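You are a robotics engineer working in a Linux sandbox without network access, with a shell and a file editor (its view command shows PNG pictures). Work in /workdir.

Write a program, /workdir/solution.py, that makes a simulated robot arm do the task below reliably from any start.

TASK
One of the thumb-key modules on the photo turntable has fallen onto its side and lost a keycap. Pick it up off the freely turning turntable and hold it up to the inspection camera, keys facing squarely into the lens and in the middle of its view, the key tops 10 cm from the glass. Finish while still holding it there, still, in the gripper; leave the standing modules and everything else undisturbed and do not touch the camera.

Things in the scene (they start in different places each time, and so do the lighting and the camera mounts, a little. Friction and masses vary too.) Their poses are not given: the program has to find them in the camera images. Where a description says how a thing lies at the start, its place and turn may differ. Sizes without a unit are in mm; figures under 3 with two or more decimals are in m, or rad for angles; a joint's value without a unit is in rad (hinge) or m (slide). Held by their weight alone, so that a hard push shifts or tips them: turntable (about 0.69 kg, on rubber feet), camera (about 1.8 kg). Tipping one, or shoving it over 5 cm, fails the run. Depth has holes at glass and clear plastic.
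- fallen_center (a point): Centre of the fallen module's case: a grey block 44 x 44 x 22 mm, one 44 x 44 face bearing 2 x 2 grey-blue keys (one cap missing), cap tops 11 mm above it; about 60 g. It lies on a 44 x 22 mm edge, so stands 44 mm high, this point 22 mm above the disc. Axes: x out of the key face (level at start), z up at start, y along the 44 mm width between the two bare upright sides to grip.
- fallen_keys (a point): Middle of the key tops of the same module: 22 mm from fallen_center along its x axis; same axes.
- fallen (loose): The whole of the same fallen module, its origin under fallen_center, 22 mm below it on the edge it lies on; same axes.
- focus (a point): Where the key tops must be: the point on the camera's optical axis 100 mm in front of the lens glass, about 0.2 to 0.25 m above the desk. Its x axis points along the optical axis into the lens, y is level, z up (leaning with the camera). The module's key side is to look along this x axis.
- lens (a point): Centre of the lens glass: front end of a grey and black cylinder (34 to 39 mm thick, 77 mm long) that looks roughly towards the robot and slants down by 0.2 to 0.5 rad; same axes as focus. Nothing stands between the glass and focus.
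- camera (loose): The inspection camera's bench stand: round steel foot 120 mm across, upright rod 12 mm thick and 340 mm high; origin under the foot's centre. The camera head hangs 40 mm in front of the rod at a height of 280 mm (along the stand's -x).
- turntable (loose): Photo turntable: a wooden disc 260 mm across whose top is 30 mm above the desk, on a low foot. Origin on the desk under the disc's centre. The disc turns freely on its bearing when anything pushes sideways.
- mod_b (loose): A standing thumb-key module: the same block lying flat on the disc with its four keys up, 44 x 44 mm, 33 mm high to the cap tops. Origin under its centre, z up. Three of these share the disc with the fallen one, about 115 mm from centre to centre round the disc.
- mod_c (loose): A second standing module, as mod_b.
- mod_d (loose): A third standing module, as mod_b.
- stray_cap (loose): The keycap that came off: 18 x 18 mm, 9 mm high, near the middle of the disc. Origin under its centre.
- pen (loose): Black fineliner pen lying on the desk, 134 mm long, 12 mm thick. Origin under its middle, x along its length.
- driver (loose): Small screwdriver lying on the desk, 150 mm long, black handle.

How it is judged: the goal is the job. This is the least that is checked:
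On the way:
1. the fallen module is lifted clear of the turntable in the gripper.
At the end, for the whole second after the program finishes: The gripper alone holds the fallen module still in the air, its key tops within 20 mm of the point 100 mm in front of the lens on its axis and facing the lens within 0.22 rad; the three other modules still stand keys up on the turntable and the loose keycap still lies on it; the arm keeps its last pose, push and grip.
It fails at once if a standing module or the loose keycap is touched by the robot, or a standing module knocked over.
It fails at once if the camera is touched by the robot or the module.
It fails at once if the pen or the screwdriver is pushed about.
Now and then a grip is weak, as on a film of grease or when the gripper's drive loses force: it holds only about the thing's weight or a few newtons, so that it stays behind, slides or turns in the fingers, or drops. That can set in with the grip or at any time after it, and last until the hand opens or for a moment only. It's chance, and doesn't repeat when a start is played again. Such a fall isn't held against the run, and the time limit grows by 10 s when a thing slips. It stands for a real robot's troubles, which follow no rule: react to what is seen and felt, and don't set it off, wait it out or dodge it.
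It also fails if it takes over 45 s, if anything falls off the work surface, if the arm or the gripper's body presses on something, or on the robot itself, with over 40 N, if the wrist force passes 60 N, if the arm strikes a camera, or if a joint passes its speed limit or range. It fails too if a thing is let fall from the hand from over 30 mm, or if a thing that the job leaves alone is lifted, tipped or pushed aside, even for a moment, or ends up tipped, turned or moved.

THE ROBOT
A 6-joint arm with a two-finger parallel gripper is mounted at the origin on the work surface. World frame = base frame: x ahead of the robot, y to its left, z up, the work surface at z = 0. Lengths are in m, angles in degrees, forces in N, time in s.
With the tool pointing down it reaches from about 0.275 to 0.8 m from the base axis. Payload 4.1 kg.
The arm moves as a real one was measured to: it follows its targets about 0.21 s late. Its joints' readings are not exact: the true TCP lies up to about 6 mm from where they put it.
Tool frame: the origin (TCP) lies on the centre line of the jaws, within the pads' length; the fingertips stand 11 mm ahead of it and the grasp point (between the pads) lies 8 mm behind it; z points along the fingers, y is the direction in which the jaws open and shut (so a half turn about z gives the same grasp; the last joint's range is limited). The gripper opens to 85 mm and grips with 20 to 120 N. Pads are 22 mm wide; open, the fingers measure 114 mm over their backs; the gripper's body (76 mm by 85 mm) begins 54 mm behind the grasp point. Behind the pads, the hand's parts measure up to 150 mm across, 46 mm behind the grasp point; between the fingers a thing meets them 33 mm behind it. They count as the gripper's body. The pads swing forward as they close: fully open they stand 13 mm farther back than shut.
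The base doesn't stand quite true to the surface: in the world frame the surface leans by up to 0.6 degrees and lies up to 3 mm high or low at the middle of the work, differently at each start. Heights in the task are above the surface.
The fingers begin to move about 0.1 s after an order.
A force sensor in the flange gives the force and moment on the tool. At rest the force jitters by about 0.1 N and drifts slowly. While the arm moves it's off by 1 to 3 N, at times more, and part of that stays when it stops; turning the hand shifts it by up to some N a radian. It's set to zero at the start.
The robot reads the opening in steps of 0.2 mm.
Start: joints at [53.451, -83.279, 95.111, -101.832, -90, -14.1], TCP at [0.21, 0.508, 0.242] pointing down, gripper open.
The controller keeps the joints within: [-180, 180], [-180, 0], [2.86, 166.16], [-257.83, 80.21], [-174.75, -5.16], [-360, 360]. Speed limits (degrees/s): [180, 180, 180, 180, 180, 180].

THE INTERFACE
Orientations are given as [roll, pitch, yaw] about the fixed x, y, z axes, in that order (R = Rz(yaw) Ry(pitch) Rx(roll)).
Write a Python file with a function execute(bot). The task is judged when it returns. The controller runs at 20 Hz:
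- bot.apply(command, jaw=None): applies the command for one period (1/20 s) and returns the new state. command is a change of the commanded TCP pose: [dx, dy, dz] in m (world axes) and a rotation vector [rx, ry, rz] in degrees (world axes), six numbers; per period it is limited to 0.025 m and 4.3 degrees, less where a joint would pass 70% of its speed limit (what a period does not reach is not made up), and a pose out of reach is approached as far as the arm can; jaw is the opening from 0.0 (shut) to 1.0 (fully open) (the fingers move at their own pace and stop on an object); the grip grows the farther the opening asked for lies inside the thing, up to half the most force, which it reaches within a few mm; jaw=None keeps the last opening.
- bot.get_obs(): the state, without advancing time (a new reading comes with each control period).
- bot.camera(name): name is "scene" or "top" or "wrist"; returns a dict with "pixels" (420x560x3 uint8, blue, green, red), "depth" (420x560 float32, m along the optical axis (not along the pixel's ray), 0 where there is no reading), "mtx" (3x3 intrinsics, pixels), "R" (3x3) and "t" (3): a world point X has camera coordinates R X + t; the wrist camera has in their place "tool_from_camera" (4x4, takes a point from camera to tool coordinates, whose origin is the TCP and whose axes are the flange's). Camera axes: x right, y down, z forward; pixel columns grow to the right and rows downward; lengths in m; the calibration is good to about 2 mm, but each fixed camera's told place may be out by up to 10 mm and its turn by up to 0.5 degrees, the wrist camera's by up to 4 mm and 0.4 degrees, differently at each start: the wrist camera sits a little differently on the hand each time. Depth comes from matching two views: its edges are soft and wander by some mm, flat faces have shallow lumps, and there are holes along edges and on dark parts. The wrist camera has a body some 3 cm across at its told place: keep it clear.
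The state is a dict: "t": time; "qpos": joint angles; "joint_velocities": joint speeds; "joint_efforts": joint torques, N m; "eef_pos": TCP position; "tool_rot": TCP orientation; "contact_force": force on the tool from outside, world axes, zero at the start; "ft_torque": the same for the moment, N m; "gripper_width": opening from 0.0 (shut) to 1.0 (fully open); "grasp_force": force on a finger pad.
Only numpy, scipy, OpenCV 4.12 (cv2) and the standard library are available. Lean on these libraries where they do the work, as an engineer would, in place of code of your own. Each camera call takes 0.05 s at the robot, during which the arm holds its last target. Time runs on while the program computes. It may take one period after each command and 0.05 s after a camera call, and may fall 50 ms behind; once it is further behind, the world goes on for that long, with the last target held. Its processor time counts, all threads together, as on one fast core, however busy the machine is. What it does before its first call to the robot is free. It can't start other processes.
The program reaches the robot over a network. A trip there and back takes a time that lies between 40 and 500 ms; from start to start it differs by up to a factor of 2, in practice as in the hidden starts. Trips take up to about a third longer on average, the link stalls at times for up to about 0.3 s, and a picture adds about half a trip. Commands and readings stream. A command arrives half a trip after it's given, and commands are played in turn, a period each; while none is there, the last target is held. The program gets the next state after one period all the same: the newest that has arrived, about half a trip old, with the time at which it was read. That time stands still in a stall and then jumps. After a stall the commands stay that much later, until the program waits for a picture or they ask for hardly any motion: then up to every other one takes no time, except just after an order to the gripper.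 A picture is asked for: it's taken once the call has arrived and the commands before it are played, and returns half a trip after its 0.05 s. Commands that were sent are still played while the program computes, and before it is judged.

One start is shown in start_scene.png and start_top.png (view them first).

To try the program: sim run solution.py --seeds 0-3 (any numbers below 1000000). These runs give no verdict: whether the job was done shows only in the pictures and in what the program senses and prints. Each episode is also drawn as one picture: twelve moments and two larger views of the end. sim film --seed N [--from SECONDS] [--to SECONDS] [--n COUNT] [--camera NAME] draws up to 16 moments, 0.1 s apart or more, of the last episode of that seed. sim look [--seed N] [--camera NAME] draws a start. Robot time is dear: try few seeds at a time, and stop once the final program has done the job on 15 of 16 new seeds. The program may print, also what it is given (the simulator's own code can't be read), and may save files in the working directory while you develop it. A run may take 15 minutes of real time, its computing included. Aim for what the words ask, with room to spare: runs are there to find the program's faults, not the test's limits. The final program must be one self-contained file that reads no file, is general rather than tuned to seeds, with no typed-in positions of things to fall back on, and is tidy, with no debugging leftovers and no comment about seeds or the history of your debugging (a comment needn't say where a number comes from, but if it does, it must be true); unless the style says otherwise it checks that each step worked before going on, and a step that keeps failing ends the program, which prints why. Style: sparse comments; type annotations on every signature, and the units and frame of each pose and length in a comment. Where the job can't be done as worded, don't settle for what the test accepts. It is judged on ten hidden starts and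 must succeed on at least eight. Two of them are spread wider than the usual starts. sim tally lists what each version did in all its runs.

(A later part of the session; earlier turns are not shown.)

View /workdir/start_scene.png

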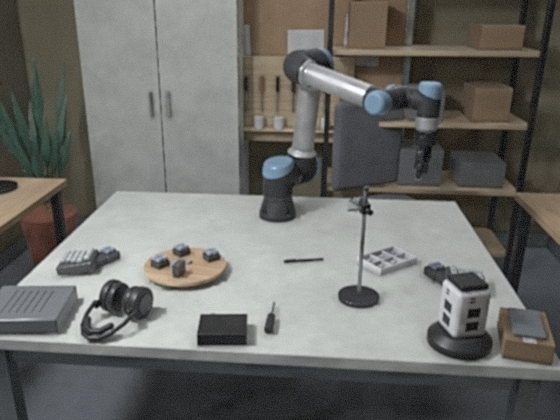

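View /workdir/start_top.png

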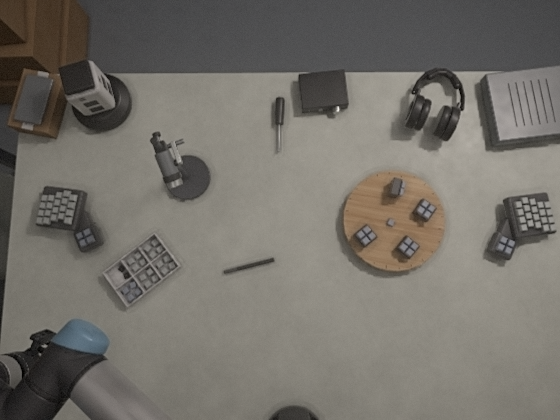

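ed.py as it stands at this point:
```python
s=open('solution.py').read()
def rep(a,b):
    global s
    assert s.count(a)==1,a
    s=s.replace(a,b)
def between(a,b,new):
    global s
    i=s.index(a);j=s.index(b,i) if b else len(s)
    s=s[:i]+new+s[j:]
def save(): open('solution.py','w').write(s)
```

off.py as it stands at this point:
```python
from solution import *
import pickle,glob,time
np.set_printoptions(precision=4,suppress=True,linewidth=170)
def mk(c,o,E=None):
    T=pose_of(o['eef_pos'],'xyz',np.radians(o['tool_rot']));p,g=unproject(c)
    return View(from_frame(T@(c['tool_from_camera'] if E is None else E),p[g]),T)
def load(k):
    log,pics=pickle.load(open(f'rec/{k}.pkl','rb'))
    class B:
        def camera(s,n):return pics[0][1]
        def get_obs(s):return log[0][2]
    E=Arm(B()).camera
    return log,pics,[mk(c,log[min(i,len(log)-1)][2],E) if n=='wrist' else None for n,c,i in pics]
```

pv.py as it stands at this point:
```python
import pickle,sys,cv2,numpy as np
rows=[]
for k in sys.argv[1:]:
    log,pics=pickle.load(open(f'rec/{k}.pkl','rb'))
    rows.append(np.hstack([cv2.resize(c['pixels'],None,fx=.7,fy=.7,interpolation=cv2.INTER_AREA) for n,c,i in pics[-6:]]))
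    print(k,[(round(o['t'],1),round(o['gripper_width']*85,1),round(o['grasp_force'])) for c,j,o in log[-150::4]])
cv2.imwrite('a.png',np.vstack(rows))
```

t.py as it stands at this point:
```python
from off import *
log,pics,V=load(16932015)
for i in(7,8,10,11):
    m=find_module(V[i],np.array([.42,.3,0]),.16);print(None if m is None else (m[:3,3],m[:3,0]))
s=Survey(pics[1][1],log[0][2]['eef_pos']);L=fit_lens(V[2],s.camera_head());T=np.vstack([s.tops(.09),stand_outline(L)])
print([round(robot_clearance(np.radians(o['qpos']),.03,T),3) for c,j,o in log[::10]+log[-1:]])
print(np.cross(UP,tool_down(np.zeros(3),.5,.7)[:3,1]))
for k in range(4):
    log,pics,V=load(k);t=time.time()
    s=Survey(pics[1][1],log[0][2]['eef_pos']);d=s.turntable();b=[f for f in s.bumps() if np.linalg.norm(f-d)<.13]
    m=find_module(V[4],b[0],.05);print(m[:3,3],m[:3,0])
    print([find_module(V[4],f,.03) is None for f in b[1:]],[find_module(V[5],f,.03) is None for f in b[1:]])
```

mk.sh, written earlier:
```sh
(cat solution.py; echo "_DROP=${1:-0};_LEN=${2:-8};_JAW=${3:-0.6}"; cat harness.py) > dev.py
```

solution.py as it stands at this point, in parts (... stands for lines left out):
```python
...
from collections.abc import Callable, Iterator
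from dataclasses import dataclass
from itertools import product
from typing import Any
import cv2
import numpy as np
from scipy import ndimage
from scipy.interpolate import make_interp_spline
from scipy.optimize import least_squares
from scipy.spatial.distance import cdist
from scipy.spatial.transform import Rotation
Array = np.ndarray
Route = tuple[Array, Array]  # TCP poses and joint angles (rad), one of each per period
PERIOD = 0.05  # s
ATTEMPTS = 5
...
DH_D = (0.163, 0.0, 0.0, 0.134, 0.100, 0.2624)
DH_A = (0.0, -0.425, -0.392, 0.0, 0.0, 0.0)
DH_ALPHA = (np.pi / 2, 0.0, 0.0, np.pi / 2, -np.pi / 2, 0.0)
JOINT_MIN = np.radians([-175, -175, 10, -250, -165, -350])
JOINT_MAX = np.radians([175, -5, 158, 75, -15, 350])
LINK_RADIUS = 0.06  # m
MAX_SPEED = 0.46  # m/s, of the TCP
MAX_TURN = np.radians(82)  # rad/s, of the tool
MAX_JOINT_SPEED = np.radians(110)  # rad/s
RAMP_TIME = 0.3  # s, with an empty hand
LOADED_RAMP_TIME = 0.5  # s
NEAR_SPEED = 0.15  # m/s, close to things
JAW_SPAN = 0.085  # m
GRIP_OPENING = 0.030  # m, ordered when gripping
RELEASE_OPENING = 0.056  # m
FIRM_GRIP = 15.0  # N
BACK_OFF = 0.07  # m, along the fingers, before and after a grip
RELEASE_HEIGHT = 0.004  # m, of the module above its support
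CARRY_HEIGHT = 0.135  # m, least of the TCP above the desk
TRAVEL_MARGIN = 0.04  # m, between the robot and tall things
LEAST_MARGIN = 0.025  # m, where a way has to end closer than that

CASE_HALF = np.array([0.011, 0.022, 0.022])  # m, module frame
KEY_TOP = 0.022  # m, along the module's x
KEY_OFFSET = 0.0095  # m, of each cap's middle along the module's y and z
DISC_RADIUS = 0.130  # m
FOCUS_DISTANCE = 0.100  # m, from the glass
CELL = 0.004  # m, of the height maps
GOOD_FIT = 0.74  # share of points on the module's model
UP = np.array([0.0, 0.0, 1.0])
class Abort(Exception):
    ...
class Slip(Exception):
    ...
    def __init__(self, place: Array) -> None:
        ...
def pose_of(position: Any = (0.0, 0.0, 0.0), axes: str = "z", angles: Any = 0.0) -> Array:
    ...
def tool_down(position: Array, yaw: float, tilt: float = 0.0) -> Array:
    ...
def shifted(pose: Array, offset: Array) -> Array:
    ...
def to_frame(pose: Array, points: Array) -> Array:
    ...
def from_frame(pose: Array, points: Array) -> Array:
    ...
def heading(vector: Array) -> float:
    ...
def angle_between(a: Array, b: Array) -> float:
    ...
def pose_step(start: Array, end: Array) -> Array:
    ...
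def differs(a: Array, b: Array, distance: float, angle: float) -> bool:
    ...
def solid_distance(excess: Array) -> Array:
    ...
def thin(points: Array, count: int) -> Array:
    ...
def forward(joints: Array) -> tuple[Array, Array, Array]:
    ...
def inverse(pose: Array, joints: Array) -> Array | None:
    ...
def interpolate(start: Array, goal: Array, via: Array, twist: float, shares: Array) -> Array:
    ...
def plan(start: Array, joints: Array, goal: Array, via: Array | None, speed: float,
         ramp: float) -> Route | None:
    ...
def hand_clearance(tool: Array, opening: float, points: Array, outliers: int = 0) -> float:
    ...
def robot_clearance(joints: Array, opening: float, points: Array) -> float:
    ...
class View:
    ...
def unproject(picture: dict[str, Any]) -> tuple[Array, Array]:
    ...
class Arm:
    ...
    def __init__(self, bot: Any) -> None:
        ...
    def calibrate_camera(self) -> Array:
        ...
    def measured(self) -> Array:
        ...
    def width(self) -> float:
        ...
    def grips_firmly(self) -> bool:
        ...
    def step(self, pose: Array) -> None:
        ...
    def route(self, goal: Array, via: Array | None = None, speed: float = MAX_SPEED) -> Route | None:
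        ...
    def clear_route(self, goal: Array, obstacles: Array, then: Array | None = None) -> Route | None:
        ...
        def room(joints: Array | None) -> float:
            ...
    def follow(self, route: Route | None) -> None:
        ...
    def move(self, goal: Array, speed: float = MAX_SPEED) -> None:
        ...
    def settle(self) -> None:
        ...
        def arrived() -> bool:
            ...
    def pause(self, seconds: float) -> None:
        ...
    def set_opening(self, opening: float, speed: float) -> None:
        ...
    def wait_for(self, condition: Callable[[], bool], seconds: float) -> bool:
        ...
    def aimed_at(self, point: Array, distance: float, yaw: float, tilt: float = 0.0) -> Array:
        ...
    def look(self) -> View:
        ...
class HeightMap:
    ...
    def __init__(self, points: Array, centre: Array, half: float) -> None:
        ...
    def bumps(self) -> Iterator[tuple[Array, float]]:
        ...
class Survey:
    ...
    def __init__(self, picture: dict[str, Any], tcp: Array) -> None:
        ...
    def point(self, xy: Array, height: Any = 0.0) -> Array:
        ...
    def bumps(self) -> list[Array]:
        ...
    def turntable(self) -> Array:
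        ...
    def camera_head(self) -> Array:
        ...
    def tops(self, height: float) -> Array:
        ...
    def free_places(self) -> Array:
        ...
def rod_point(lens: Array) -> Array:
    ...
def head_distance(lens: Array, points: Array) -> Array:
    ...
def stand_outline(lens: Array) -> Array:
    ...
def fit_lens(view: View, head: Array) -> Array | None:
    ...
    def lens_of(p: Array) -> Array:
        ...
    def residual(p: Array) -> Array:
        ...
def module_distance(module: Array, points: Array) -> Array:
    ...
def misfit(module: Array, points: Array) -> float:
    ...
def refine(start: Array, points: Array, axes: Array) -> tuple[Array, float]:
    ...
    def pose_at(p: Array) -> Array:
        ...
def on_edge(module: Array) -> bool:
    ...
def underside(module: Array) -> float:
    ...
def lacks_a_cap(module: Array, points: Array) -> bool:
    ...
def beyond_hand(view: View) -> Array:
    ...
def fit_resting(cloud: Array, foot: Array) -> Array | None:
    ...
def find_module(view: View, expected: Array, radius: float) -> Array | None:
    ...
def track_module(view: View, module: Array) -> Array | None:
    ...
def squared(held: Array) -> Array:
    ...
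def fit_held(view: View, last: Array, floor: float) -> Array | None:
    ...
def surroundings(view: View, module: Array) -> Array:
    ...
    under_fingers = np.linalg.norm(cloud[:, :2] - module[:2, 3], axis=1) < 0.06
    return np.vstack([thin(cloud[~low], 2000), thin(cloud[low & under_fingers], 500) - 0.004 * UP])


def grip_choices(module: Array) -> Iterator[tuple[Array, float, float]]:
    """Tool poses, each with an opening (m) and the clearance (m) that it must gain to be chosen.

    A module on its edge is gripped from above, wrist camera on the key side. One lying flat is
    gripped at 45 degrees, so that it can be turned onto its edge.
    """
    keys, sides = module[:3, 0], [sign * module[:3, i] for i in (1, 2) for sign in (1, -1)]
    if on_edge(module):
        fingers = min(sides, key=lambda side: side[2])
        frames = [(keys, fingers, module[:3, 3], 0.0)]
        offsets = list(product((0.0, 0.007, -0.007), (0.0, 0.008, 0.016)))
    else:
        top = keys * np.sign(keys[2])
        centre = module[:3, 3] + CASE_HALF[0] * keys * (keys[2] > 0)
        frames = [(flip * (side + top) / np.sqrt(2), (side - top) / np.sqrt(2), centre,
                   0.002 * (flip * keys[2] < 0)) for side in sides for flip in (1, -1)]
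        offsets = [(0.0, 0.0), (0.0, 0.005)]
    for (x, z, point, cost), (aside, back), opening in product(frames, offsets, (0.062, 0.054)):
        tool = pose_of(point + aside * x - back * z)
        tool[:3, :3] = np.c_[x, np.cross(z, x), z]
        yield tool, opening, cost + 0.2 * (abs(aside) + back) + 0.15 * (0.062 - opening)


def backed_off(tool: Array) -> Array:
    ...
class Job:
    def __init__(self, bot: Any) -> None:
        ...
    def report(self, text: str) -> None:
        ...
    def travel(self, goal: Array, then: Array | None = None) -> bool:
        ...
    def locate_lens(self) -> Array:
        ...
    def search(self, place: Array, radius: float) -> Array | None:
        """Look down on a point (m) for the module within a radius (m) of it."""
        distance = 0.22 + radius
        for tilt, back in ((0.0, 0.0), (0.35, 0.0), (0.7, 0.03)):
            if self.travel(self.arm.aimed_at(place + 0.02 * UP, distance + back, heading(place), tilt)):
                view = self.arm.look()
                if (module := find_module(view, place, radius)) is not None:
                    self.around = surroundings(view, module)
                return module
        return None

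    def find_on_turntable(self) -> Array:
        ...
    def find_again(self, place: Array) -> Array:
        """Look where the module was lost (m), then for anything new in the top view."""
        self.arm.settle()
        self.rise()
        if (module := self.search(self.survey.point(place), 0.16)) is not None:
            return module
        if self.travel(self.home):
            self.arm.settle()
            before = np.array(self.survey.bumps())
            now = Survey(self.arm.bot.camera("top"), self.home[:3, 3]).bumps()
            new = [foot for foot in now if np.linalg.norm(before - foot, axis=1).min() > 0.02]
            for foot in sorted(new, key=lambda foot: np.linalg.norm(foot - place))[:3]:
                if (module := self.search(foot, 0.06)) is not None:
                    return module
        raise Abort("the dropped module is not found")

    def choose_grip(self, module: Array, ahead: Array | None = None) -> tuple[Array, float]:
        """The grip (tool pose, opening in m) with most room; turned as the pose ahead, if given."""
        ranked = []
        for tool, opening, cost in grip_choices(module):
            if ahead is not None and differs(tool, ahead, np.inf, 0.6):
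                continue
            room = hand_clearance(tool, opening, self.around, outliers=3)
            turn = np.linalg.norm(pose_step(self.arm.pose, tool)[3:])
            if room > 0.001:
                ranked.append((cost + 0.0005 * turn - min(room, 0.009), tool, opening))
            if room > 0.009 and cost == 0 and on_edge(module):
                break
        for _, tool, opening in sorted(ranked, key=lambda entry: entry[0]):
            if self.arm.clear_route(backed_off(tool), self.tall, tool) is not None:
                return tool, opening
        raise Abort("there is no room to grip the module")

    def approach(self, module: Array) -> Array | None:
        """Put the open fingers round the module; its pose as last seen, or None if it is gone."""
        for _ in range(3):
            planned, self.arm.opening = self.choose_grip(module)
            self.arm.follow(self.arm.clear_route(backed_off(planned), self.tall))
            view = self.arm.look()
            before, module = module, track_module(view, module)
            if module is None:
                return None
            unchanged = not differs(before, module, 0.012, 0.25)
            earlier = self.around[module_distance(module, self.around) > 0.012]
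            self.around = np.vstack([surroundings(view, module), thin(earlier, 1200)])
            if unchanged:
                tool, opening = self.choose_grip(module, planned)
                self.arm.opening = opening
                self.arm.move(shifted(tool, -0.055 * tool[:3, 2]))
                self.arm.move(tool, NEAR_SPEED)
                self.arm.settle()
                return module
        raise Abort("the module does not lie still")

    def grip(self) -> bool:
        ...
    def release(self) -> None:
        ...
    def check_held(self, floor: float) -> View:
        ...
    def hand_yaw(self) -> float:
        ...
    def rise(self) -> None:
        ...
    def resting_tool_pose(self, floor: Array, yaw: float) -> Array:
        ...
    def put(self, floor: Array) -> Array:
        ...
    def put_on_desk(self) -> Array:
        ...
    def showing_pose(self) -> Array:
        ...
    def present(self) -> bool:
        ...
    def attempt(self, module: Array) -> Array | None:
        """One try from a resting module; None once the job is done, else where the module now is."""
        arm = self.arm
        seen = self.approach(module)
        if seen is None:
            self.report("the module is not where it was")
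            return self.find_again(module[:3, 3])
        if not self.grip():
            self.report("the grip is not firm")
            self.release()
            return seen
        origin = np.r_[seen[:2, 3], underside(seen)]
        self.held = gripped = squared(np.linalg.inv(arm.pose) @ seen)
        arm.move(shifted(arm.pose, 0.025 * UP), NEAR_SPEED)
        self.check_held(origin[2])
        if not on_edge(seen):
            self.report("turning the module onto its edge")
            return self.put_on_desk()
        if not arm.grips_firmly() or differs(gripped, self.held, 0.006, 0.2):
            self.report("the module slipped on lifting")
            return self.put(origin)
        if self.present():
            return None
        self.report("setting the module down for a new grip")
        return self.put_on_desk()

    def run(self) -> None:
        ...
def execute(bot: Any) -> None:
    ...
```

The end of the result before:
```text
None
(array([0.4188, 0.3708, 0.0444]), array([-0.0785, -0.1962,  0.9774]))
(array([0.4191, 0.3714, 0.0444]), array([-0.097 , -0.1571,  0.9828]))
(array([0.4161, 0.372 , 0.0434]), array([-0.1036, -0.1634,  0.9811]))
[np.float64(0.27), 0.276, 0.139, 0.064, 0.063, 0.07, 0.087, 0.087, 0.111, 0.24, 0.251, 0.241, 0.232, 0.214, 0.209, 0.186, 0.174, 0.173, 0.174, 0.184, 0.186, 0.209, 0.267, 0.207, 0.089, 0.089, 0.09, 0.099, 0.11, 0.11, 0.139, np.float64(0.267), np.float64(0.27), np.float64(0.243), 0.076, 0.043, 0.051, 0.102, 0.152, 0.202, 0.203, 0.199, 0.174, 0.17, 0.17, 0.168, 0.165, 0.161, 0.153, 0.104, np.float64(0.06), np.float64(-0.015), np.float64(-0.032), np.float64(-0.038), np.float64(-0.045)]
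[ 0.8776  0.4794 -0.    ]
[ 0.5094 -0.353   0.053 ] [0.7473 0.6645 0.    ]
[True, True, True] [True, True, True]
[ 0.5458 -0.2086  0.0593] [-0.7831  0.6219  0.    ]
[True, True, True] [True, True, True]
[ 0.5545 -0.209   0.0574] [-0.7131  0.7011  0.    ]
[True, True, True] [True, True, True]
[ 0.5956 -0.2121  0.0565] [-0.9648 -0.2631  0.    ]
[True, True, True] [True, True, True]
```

```bash
cd /workdir; python - <<'E'
from ed import *
rep("""            return self.put(origin)
""","""            room = hand_clearance(self.resting_tool_pose(origin, self.hand_yaw()), RELEASE_OPENING,
                                  self.around, outliers=3)
            return self.put(origin) if room > 0.003 else self.put_on_desk()
""")
save()
E
sh mk.sh 72 8 0.6; sim run dev.py --seeds 12-14;  sh mk.sh 52 8 0.6; sim run dev.py --seeds 16-18
```

```text
seed 12: ran (43.45 s, 0.28 s of it while the program computed)
  peaks (forces smoothed over 0.04 s; joint_speed as a share of its limit): {'wrist_N': 5.3, 'joint_speed': 0.55}
  printed:
     16.4 s  the module fell out of the fingers  held [ 0.   -0.36  0.7 ] [1.   0.   0.01] F=0
     28.4 s  turning the module onto its edge  held [-0.25 -1.7   6.75] [ 0.71 -0.    0.7 ] F=61
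     42.0 s  done: the keys are held at the focus  held [ 0.1  -0.19  0.77] [ 1.    0.   -0.01] F=20
    keys in lens frame [-99.99   0.    -0.01] [ 1. -0. -0.] lens [0.6  0.17 0.28] [0.85 0.45 0.27]
    rec 21486018 weak [16.4] [37.7] 111
seed 13: ran (30.06 s, 0.18 s of it while the program computed)
  peaks (forces smoothed over 0.04 s; joint_speed as a share of its limit): {'wrist_N': 5.87, 'joint_speed': 0.57}
  printed:
     15.2 s  the module fell out of the fingers  held [-0.17  0.05  0.58] [ 1.  0. -0.] F=0
     28.6 s  done: the keys are held at the focus  held [-0.36  0.32  0.69] [ 1.  0. -0.] F=61
    keys in lens frame [-100.07   -0.29   -0.11] [ 1.  0. -0.] lens [0.54 0.29 0.27] [ 0.96 -0.04  0.26]
    rec 21485017 weak [15.2] [20.4] 86
seed 14: ran (24.57 s, 0.23 s of it while the program computed)
  peaks (forces smoothed over 0.04 s; joint_speed as a share of its limit): {'wrist_N': 2.96, 'joint_speed': 0.53}
  printed:
     16.7 s  the module fell out of the fingers  held [0.19 0.1  0.71] [ 1.    0.   -0.01] F=0
    stopped: there is no room to grip the module
    rec 21488016 weak [16.7] [23.1] 105
seed 12 drawn, picture: /workdir/pics/film_29_12.png
seed 13 drawn, picture: /workdir/pics/film_29_13.png
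seed 14 drawn, picture: /workdir/pics/film_29_14.png
3 run
seed 16: ran (26.6 s, 0.07 s of it while the program computed)
  peaks (forces smoothed over 0.04 s; joint_speed as a share of its limit): {'wrist_N': 5.54, 'joint_speed': 0.57}
  printed:
     15.2 s  the module fell out of the fingers  held [0.27 0.27 0.65] [1.   0.   0.01] F=0
     25.2 s  done: the keys are held at the focus  held [ 0.74 -0.04  0.72] [ 1.    0.   -0.01] F=61
    keys in lens frame [-99.99   0.09   0.  ] [1. 0. 0.] lens [0.67 0.18 0.27] [ 0.91 -0.05  0.4 ]
    rec 24732019 weak [15.2] [17.6] 44
seed 17: ran (30.11 s, 0.13 s of it while the program computed)
  peaks (forces smoothed over 0.04 s; joint_speed as a share of its limit): {'wrist_N': 4.72, 'joint_speed': 0.57}
  printed:
     15.7 s  the module fell out of the fingers  held [-0.44  0.22  3.17] [1.   0.   0.02] F=0
     28.7 s  done: the keys are held at the focus  held [ 0.34 -0.33  0.44] [1.   0.   0.01] F=61
    keys in lens frame [-100.24   -0.11   -0.09] [ 1.  0. -0.] lens [0.62 0.2  0.28] [0.87 0.38 0.31]
    rec 24731020 weak [15.6] [23.5] 47
seed 18: ran (35.22 s, 0.25 s of it while the program computed)
  peaks (forces smoothed over 0.04 s; joint_speed as a share of its limit): {'wrist_N': 5.28, 'joint_speed': 0.57}
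  printed:
     14.0 s  the module fell out of the fingers  held [-0.14  0.3   0.25] [ 1.    0.   -0.01] F=0
     21.1 s  turning the module onto its edge  held [-7.77 -0.23 13.24] [ 0.71  0.   -0.7 ] F=61
     33.8 s  done: the keys are held at the focus  held [0.28 0.08 0.34] [ 1.    0.   -0.02] F=61
    keys in lens frame [-99.82   0.17   0.11] [1.   0.   0.01] lens [0.61 0.18 0.27] [0.92 0.21 0.32]
    rec 24735021 weak [13.9] [19.7] 33
seed 16 drawn, picture: /workdir/pics/film_32_16.png
seed 17 drawn, picture: /workdir/pics/film_32_17.png
seed 18 drawn, picture: /workdir/pics/film_32_18.png
3 run
```

```bash
cd /workdir; cat > pv.py <<'E'
from off import *
import sys
rows=[]
for k in sys.argv[1:]:
    log,pics,V=load(k);print(k)
    for n,c,i in pics[6:]: o=log[min(i,len(log)-1)][2];print(' ',n,round(o['t'],1),o['eef_pos'],round(o['grasp_force']))
    last=None
    for c,j,o in log:
        s=(round(o['gripper_width']*85/2)*2,round(o['grasp_force']/5)*5)
        if s!=last and (s[1] or (last and last[1])):print((round(o['t'],2),)+s,end=' ')
        last=s
    print()
    p=[cv2.resize(c['pixels'],None,fx=.7,fy=.7,interpolation=cv2.INTER_AREA) for n,c,i in pics[6:]];p+=[p[0]*0]*(-len(p)%5)
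    rows+=[np.hstack(p[i:i+5]) for i in range(0,len(p),5)]
cv2.imwrite('a.png',np.vstack(rows))
E
python pv.py 21486018 21488016 24731020
```

View /workdir/a.png

```text
21486018
  wrist 12.8 [ 0.5233 -0.338   0.0881] 61
  wrist 15.8 [0.4999 0.1135 0.2439] 0
  wrist 16.4 [0.4999 0.1136 0.2439] 0
  wrist 17.8 [0.5406 0.114  0.2495] 0
  top 20.2 [0.21   0.5083 0.2423] 0
  wrist 22.7 [0.608  0.0309 0.1519] 0
  wrist 24.9 [ 0.6763 -0.0034  0.0822] 0
  wrist 28.4 [0.6503 0.03   0.0582] 61
  wrist 31.7 [ 0.6021 -0.015   0.089 ] 61
  wrist 35.6 [ 0.606  -0.018   0.1018] 0
  wrist 39.0 [ 0.6037 -0.0217  0.0567] 20
  wrist 42.0 [0.4997 0.1137 0.2439] 20
(11.47, 44, 25) (11.52, 42, 60) (15.51, 46, 0) (27.04, 42, 45) (27.11, 42, 60) (33.13, 44, 35) (33.16, 44, 10) (33.24, 50, 0) (37.71, 42, 60) (37.91, 44, 30) (37.97, 44, 20) 
21488016
  wrist 12.8 [ 0.6568 -0.0621  0.0847] 61
  wrist 15.9 [0.5507 0.2059 0.2067] 0
  wrist 16.7 [0.5508 0.206  0.2067] 0
  wrist 18.4 [0.5162 0.1824 0.2473] 0
  top 20.9 [0.21   0.5083 0.2423] 0
  wrist 23.1 [0.6454 0.357  0.1509] 0
(11.36, 42, 60) (15.55, 46, 0) 
24731020
  wrist 13.4 [ 0.5747 -0.1051  0.0847] 68
  wrist 18.2 [0.5852 0.0066 0.2456] 0
  wrist 21.5 [ 0.6036 -0.0114  0.101 ] 0
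  wrist 24.9 [ 0.5986 -0.0097  0.0552] 61
  wrist 28.7 [0.5108 0.1501 0.2395] 61
(11.91, 42, 60) (13.42, 42, 70) (15.16, 44, 40) (15.19, 48, 0) (23.49, 44, 10) (23.54, 42, 60)
```

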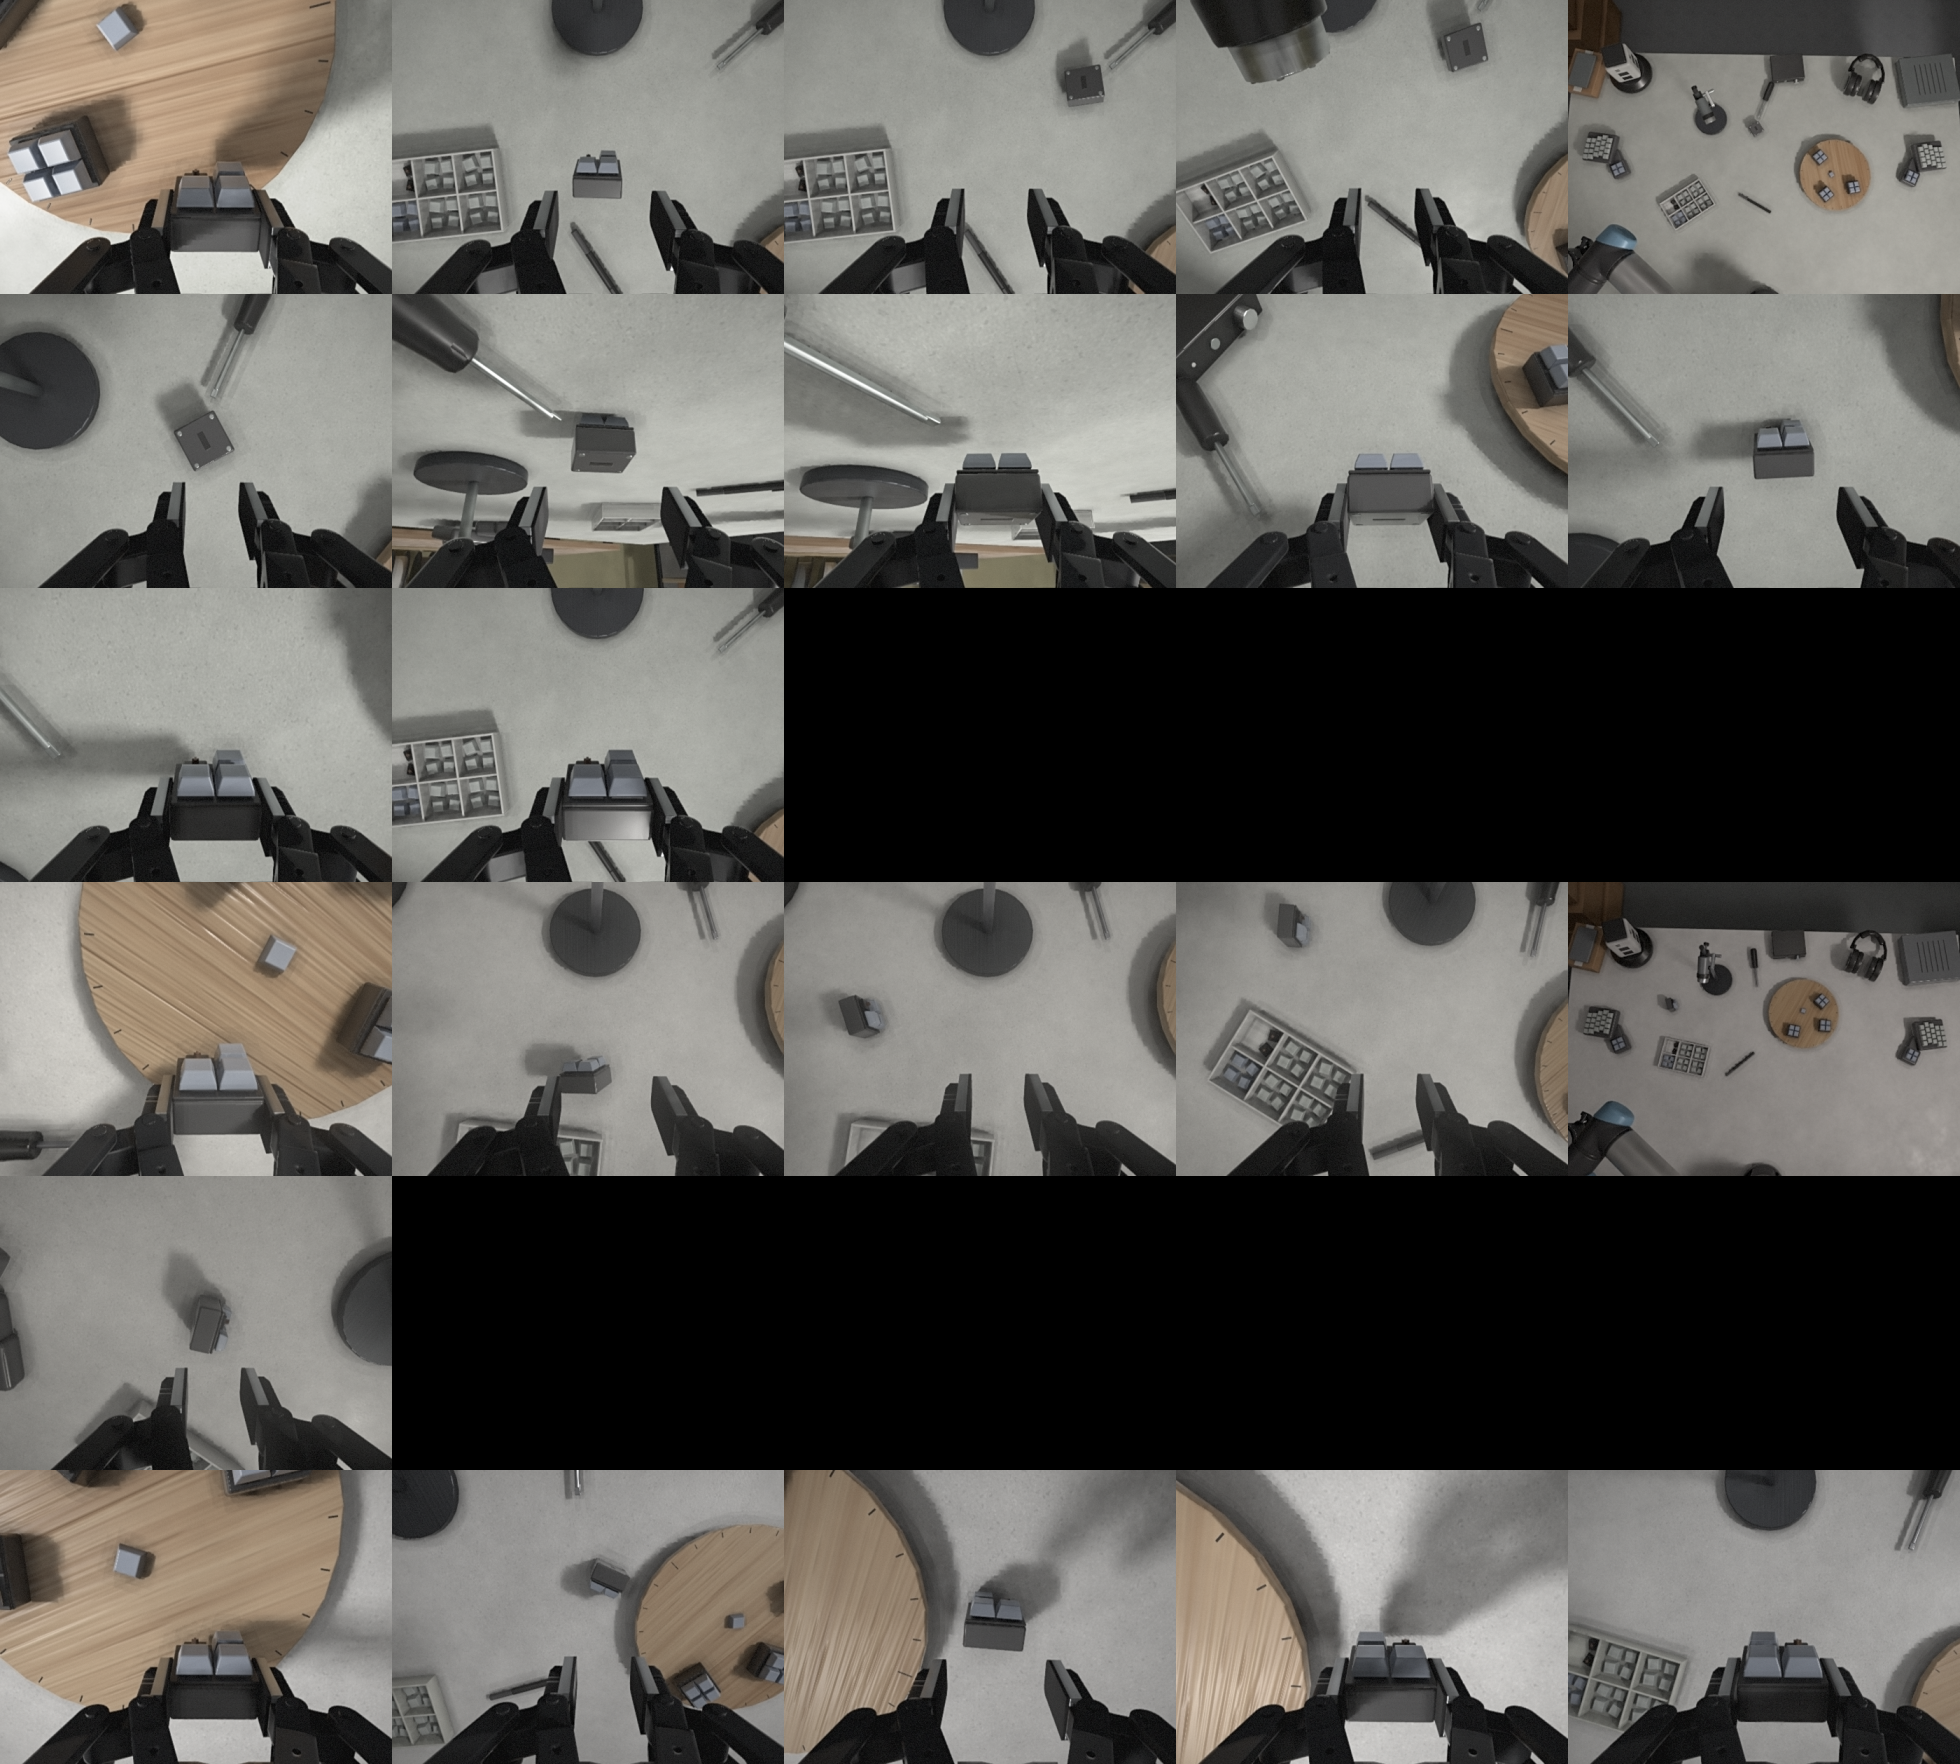

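```bash
cd /workdir; python - <<'E'
from ed import *
rep("distance = 0.22 + radius","distance = min(0.22 + radius, 0.38)  # m, from the wrist camera")
rep("self.survey.point(place), 0.16)","self.survey.point(place), 0.26)")
rep("        frames = [(keys, fingers, module[:3, 3], 0.0)]\n","""        frames = [(np.cos(tilt) * keys - np.sin(tilt) * fingers,
                   np.sin(tilt) * keys + np.cos(tilt) * fingers, module[:3, 3], 0.015 * abs(tilt))
                  for tilt in (0.0, 0.4, -0.4, 0.78, -0.78)]
""")
rep("""A module on its edge is gripped from above, wrist camera on the key side. One lying flat is
    gripped at 45 degrees, so that it can be turned onto its edge.""","""A module on its edge is best gripped from straight above, wrist camera on the key side. One
    lying flat is gripped at 45 degrees, so that it can be turned onto its edge.""")
between("    def choose_grip","    def approach",'''    def choose_grip(self, module: Array, ahead: Array | None = None) -> tuple[Array, float]:
        """The grip (tool pose, opening in m) with most room; turned as the pose ahead, if given."""
        choices = [(cost + 0.0005 * np.linalg.norm(pose_step(self.arm.pose, tool)[3:]), tool, opening)
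                   for tool, opening, cost in grip_choices(module)
                   if ahead is None or not differs(tool, ahead, np.inf, 0.3)]
        best, least, reachable = None, np.inf, {}
        for cost, tool, opening in sorted(choices, key=lambda choice: choice[0]):
            if cost >= least:
                break
            room = hand_clearance(tool, opening, self.around, outliers=3)
            cost += max(0.0, AMPLE_ROOM - room)
            if room < 0.001 or cost >= least:
                continue
            attitude = tool[:3, :3].tobytes()
            if attitude not in reachable:
                reachable[attitude] = self.arm.clear_route(backed_off(tool), self.tall, tool) is not None
            if reachable[attitude]:
                best, least = (tool, opening), cost
        if best is None:
            raise Abort("there is no room to grip the module")
        return best

''')
rep("RELEASE_HEIGHT = ","AMPLE_ROOM = 0.009  # m, between the open fingers and the module's neighbours\nRELEASE_HEIGHT = ")
save()
E
sh mk.sh 72 8 0.6; sim run dev.py --seeds 14-14;  sh mk.sh 60 1 0.56; sim run dev.py --seeds 19-20; sh mk.sh 8 2 0.56; sim run dev.py --seeds 21-22
```

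```text
seed 14: ran (30.22 s, 0.2 s of it while the program computed)
  peaks (forces smoothed over 0.04 s; joint_speed as a share of its limit): {'wrist_N': 4.98, 'joint_speed': 0.53}
  printed:
     16.8 s  the module fell out of the fingers  held [0.01 0.15 0.74] [ 1.    0.   -0.01] F=0
     28.8 s  done: the keys are held at the focus  held [0.08 0.21 0.77] [ 1.  0. -0.] F=61
    keys in lens frame [-100.01    0.58   -0.32] [ 1.   -0.   -0.01] lens [0.66 0.2  0.26] [ 0.88 -0.07  0.47]
    rec 28340022 weak [16.8] [23.7] 29
seed 14 drawn, picture: /workdir/pics/film_33_14.png
1 run
seed 19: ran (20.18 s, 0.25 s of it while the program computed)
  peaks (forces smoothed over 0.04 s; joint_speed as a share of its limit): {'wrist_N': 4.26, 'joint_speed': 0.6}
  printed:
     17.6 s  the module has moved in the fingers  held [-2.98  0.11 14.98] [ 1.    0.   -0.01] F=62
     18.8 s  done: the keys are held at the focus  held [-2.98  0.32 14.97] [ 1.    0.   -0.01] F=62
    keys in lens frame [-100.08   -0.2     0.02] [1.   0.   0.01] lens [0.57 0.34 0.27] [0.89 0.25 0.37]
    rec 29317024 weak [] [] 0
seed 20: ran (19.34 s, 0.19 s of it while the program computed)
  peaks (forces smoothed over 0.04 s; joint_speed as a share of its limit): {'wrist_N': 3.49, 'joint_speed': 0.56}
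  printed:
     16.5 s  the module has moved in the fingers  held [-1.67  1.3  18.81] [1.   0.   0.01] F=63
     17.9 s  done: the keys are held at the focus  held [-1.86  0.71 18.86] [1.   0.   0.01] F=63
    keys in lens frame [-100.23    0.58   -0.19] [ 1. -0. -0.] lens [0.61 0.26 0.27] [ 0.97 -0.04  0.25]
    rec 29320023 weak [] [] 0
seed 19 drawn, picture: /workdir/pics/film_35_19.png
seed 20 drawn, picture: /workdir/pics/film_35_20.png
2 run
seed 21: ran (23.23 s, 0.15 s of it while the program computed)
  peaks (forces smoothed over 0.04 s; joint_speed as a share of its limit): {'wrist_N': 2.98, 'joint_speed': 0.56}
  printed:
     12.2 s  the module slipped on lifting  held [ 0.04  0.16 15.72] [ 1.    0.   -0.01] F=64
     21.8 s  done: the keys are held at the focus  held [-0.15  0.11  0.14] [ 1.  0. -0.] F=61
    keys in lens frame [-100.1     0.04    0.02] [1. 0. 0.] lens [0.65 0.3  0.27] [0.91 0.01 0.42]
    rec 31438025 weak [17.3] [17.3] 1
seed 22: ran (26.15 s, 0.07 s of it while the program computed)
  peaks (forces smoothed over 0.04 s; joint_speed as a share of its limit): {'wrist_N': 3.19, 'joint_speed': 0.57}
  printed:
     13.8 s  the module slipped on lifting  held [ 1.29  0.24 15.98] [ 1.    0.   -0.01] F=64
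     24.7 s  done: the keys are held at the focus  held [-0.21 -0.09  0.4 ] [ 1.  0. -0.] F=61
    keys in lens frame [-100.07   -0.2    -0.03] [1. 0. 0.] lens [0.62 0.17 0.26] [0.9  0.22 0.37]
    rec 31439026 weak [13.1] [13.1] 1
seed 21 drawn, picture: /workdir/pics/film_37_21.png
seed 22 drawn, picture: /workdir/pics/film_37_22.png
2 run
```

```bash
cd /workdir; cat > t.py <<'E'
from off import *
log,pics,V=load(0)
class B:
    def camera(s,n):return pics[0][1]
    def get_obs(s):return log[0][2]
    def apply(s,c,jaw=None):
        assert np.linalg.norm(c[:3])<.025 and np.linalg.norm(c[3:])<4.3,c
        s.n+=1;return log[0][2]
rng=np.random.default_rng(1);bad=0;N=[]
for it in range(150):
    b=B();b.n=0;j=Job.__new__(Job);j.arm=a=Arm(b);j.around=np.empty((0,3))
    p=np.array([rng.uniform(.44,.72),rng.uniform(.1,.45),.268]);yaw=heading(p)+rng.uniform(-.7,.5);pit=rng.uniform(.2,.5)
    j.lens=pose_of(p,'ZY',[yaw,-pit]);j.tall=stand_outline(j.lens);head=from_frame(j.lens,np.array([.055,0,.017]))
    while 1:
        m=np.array([rng.uniform(.33,.75),rng.uniform(-.45,.12),.052])
        if np.linalg.norm((m-rod_point(j.lens))[:2])>.22 and np.linalg.norm(m[:2])<.8:break
    M=pose_of(m,'z',rng.uniform(-3.14,3.14));st='lens'
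    try:
        ok=[j.travel(a.aimed_at(head,.27,heading(head),np.radians(t))) for t in(68,45)]
        if not all(ok): ok+=[j.travel(a.aimed_at(head,.27,heading(head),np.radians(t))) for t in(58,30)]
        if sum(ok)<2:raise Abort(str(ok))
        st='search'
        if not any(j.travel(a.aimed_at(m,.27,heading(m),t)) for t in(0,.35,.7)):raise Abort('')
        st='grip';g,a.opening=j.choose_grip(M);a.follow(a.clear_route(backed_off(g),j.tall));a.move(g)
        j.held=squared(np.linalg.inv(g)@M);a.holding=True;a.move(shifted(a.pose,.085*UP));st='show'
        if not j.travel(j.showing_pose()):raise Abort('')
        N.append(b.n/20)
    except Abort as e:bad+=1;print(st,e,p,round(yaw-heading(p),2),round(pit,2),m)
print(bad,max(N))
E
python t.py; sed -n '/^class Job/,$p' solution.py; awk 'length>100{print FNR": "length}' solution.py | tr '\n' ' '; python -m pyflakes solution.py
```

```text
show  [0.517  0.1184 0.268 ] 0.05 0.39 [ 0.7498 -0.1074  0.052 ]
1 10.0
class Job:
    def __init__(self, bot: Any) -> None:
        self.arm = Arm(bot)
        self.home = self.arm.pose
        self.survey = Survey(bot.camera("top"), self.home[:3, 3])
        self.tall = self.survey.tops(0.09)  # m, points that the hand must travel round
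        self.lens = self.locate_lens()
        self.tall = np.vstack([self.tall, stand_outline(self.lens)])
        self.around = np.empty((0, 3))  # m, points near the resting module
        self.held = np.eye(4)  # module pose, tool frame

    def report(self, text: str) -> None:
        print(f"{self.arm.state['t']:5.1f} s  {text}")

    def travel(self, goal: Array, then: Array | None = None) -> bool:
        route = self.arm.clear_route(goal, self.tall, then)
        if route is not None:
            self.arm.follow(route)
        return route is not None

    def locate_lens(self) -> Array:
        """The lens pose, once two views agree on it."""
        head, found = self.survey.camera_head(), []
        for tilt in (68, 45, 58, 30):
            if not self.travel(self.arm.aimed_at(head, 0.27, heading(head), np.radians(tilt))):
                continue
            if (lens := fit_lens(self.arm.look(), head)) is None:
                continue
            for other in found:
                if not differs(lens, other, 0.006, 0.05):
                    middle = (lens[:3, 3] + other[:3, 3]) / 2
                    return interpolate(lens, other, middle, 0.0, np.array([0.5]))[0]
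            found.append(lens)
        raise Abort("no two views agree on the lens")

    def search(self, place: Array, radius: float) -> Array | None:
        """Look down on a point (m) for the module within a radius (m) of it."""
        distance = min(0.22 + radius, 0.38)  # m, from the wrist camera
        for tilt, back in ((0.0, 0.0), (0.35, 0.0), (0.7, 0.03)):
            if self.travel(self.arm.aimed_at(place + 0.02 * UP, distance + back, heading(place), tilt)):
                view = self.arm.look()
                if (module := find_module(view, place, radius)) is not None:
                    self.around = surroundings(view, module)
                return module
        return None

    def find_on_turntable(self) -> Array:
        disc = self.survey.turntable()
        for foot in self.survey.bumps():
            if np.linalg.norm(foot - disc) < DISC_RADIUS:
                module = self.search(foot, 0.05)
                if module is not None and on_edge(module):
                    return module
        raise Abort("no fallen module is seen on the turntable")

    def find_again(self, place: Array) -> Array:
        """Look where the module was lost (m), then for anything new in the top view."""
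        self.arm.settle()
        self.rise()
        if (module := self.search(self.survey.point(place), 0.26)) is not None:
            return module
        if self.travel(self.home):
            self.arm.settle()
            before = np.array(self.survey.bumps())
            now = Survey(self.arm.bot.camera("top"), self.home[:3, 3]).bumps()
            new = [foot for foot in now if np.linalg.norm(before - foot, axis=1).min() > 0.02]
            for foot in sorted(new, key=lambda foot: np.linalg.norm(foot - place))[:3]:
                if (module := self.search(foot, 0.06)) is not None:
                    return module
        raise Abort("the dropped module is not found")

    def choose_grip(self, module: Array, ahead: Array | None = None) -> tuple[Array, float]:
        """The grip (tool pose, opening in m) with most room; turned as the pose ahead, if given."""
        choices = [(cost + 0.0005 * np.linalg.norm(pose_step(self.arm.pose, tool)[3:]), tool, opening)
                   for tool, opening, cost in grip_choices(module)
                   if ahead is None or not differs(tool, ahead, np.inf, 0.3)]
        best, least, reachable = None, np.inf, {}
        for cost, tool, opening in sorted(choices, key=lambda choice: choice[0]):
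            if cost >= least:
                break
            room = hand_clearance(tool, opening, self.around, outliers=3)
            cost += max(0.0, AMPLE_ROOM - room)
            if room < 0.001 or cost >= least:
                continue
            attitude = tool[:3, :3].tobytes()
            if attitude not in reachable:
                reachable[attitude] = self.arm.clear_route(backed_off(tool), self.tall, tool) is not None
            if reachable[attitude]:
                best, least = (tool, opening), cost
        if best is None:
            raise Abort("there is no room to grip the module")
        return best

    def approach(self, module: Array) -> Array | None:
        """Put the open fingers round the module; its pose as last seen, or None if it is gone."""
        for _ in range(3):
            planned, self.arm.opening = self.choose_grip(module)
            self.arm.follow(self.arm.clear_route(backed_off(planned), self.tall))
            view = self.arm.look()
            before, module = module, track_module(view, module)
            if module is None:
                return None
            unchanged = not differs(before, module, 0.012, 0.25)
            earlier = self.around[module_distance(module, self.around) > 0.012]
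            self.around = np.vstack([surroundings(view, module), thin(earlier, 1200)])
            if unchanged:
                tool, opening = self.choose_grip(module, planned)
                self.arm.opening = opening
                self.arm.move(shifted(tool, -0.055 * tool[:3, 2]))
                self.arm.move(tool, NEAR_SPEED)
                self.arm.settle()
                return module
        raise Abort("the module does not lie still")

    def grip(self) -> bool:
        arm = self.arm
        arm.set_opening(GRIP_OPENING, 0.06)
        arm.wait_for(lambda: arm.width() < 2 * CASE_HALF[1] + 0.001, 1.5)
        arm.wait_for(arm.grips_firmly, 0.4)
        arm.holding = arm.grips_firmly() and abs(arm.width() - 2 * CASE_HALF[1]) < 0.004
        return arm.holding

    def release(self) -> None:
        arm = self.arm
        arm.holding = False
        arm.set_opening(RELEASE_OPENING, 0.1)
        if not arm.wait_for(lambda: arm.width() > RELEASE_OPENING - 0.003, 2.0):
            raise Abort("the gripper does not open")
        arm.move(backed_off(arm.pose), 2 * NEAR_SPEED)

    def check_held(self, floor: float) -> View:
        """Measure the module in the hand; floor is the z (m) of the surface below it."""
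        for _ in range(2):
            view = self.arm.look()
            if (held := fit_held(view, self.held, floor)) is not None:
                self.held = held
                return view
            self.arm.pause(0.3)
        if not self.arm.grips_firmly():
            self.arm.holding = False
            raise Slip(self.arm.pose[:3, 3])
        raise Abort("the module cannot be made out between the fingers")

    def hand_yaw(self) -> float:
        return heading(np.cross(UP, self.arm.pose[:3, 1]))

    def rise(self) -> None:
        """Go straight up to carrying height, if below it."""
        lack = self.survey.point(self.arm.pose[:3, 3], CARRY_HEIGHT)[2] - self.arm.pose[2, 3]
        if lack > 0:
            self.arm.move(shifted(self.arm.pose, lack * UP))

    def resting_tool_pose(self, floor: Array, yaw: float) -> Array:
        """Tool pose, heading along yaw, that has the module square just above the point floor (m).

        The module goes on its edge unless that would lay the hand too flat.
        """
        turn = np.arctan2(self.held[2, 0], self.held[0, 0])
        tilt = (turn + np.pi / 2) % np.pi - np.pi / 2
        if abs(tilt) > 1.0:
            tilt -= np.copysign(np.pi / 2, tilt)
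        tool = tool_down(np.zeros(3), yaw, tilt)
        module = tool @ self.held
        return shifted(tool, floor - np.r_[module[:2, 3], underside(module) - RELEASE_HEIGHT])

    def put(self, floor: Array) -> Array:
        """Lower the module onto the point floor (m), let go of it and return its pose."""
        tool = self.resting_tool_pose(floor, self.hand_yaw())
        self.arm.move(tool, NEAR_SPEED)
        self.arm.pause(0.2)
        self.release()
        return shifted(tool @ self.held, -RELEASE_HEIGHT * UP)

    def put_on_desk(self) -> Array:
        """Stand the module on a bare part of the desk and return its pose."""
        self.rise()
        things, here = self.survey.tops(0.02), self.arm.pose[:3, 3]
        options = sorted(product(self.survey.free_places(), (0, 0.8, -0.8, 1.6, -1.6)),
                         key=lambda option: np.linalg.norm(option[0] - here) + 0.1 * abs(option[1]))
        for floor, turn in options[:80]:
            tool = self.resting_tool_pose(floor, self.hand_yaw() + turn)
            regrip = tool_down(floor + CASE_HALF[2] * UP, heading((tool @ self.held)[:, 0]))
            if (hand_clearance(tool, RELEASE_OPENING, things) < LEAST_MARGIN
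                    or hand_clearance(regrip, JAW_SPAN, self.tall) < 0.08
                    or not self.travel(shifted(tool, 0.055 * UP), tool)):
                continue
            points = self.check_held(floor[2] + 0.02).points
            below = points[np.linalg.norm(points - floor, axis=1) < 0.05]
            if len(below) < 200:
                raise Abort("the desk is not seen under the module")
            self.around = np.empty((0, 3))
            return self.put(np.r_[floor[:2], np.median(below[:, 2])])
        raise Abort("there is no room to set the module down")

    def showing_pose(self) -> Array:
        """Tool pose that has the held module's key tops at the focus, facing the lens."""
        keys = self.held @ pose_of([KEY_TOP, 0, 0])
        poses = [self.lens @ pose_of([-FOCUS_DISTANCE, 0, 0], "x", roll) @ np.linalg.inv(keys)
                 for roll in np.arange(4) * np.pi / 2]
        return min(poses, key=lambda tool: tool[2, 2])

    def present(self) -> bool:
        """Hold the module up to the lens; False if it needs a new grip for that."""
        arm = self.arm
        self.rise()
        slides = 0
        for _ in range(5):
            goal = self.showing_pose()
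            if differs(arm.pose, goal, 0.002, 0.025) and not self.travel(goal):
                return False
            before = self.held
            self.check_held(self.lens[2, 3] - 0.16)
            if differs(before, self.held, 0.001, 0.035):
                self.report("the module has moved in the fingers")
                slides += 1
                if slides == 2:
                    return False
            elif not differs(arm.measured(), self.showing_pose(), 0.004, 0.05):
                if arm.grips_firmly() or slides:
                    return True
                slides = 1
        return False

    def attempt(self, module: Array) -> Array | None:
        """One try from a resting module; None once the job is done, else where the module now is."""
        arm = self.arm
        seen = self.approach(module)
        if seen is None:
            self.report("the module is not where it was")
            return self.find_again(module[:3, 3])
        if not self.grip():
            self.report("the grip is not firm")
            self.release()
            return seen
        origin = np.r_[seen[:2, 3], underside(seen)]
        self.held = gripped = squared(np.linalg.inv(arm.pose) @ seen)
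        arm.move(shifted(arm.pose, 0.025 * UP), NEAR_SPEED)
        self.check_held(origin[2])
        if not on_edge(seen):
            self.report("turning the module onto its edge")
            return self.put_on_desk()
        if not arm.grips_firmly() or differs(gripped, self.held, 0.006, 0.2):
            self.report("the module slipped on lifting")
            room = hand_clearance(self.resting_tool_pose(origin, self.hand_yaw()), RELEASE_OPENING,
                                  self.around, outliers=3)
            return self.put(origin) if room > 0.003 else self.put_on_desk()
        if self.present():
            return None
        self.report("setting the module down for a new grip")
        return self.put_on_desk()

    def run(self) -> None:
        module = self.find_on_turntable()
        for _ in range(ATTEMPTS):
            try:
                module = self.attempt(module)
            except Slip as slip:
                self.report("the module fell out of the fingers")
                module = self.find_again(slip.place)
            if module is None:
                self.report("done: the keys are held at the focus")
                return
        raise Abort(f"no lasting hold in {ATTEMPTS} tries")


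def execute(bot: Any) -> None:
    try:
        Job(bot).run()
    except Abort as reason:
        print(f"stopped: {reason}")
285: 101 301: 108 303: 103 419: 102 493: 101 494: 102 559: 101 612: 104 629: 108 713: 104 747: 102 760: 105 898: 101
```

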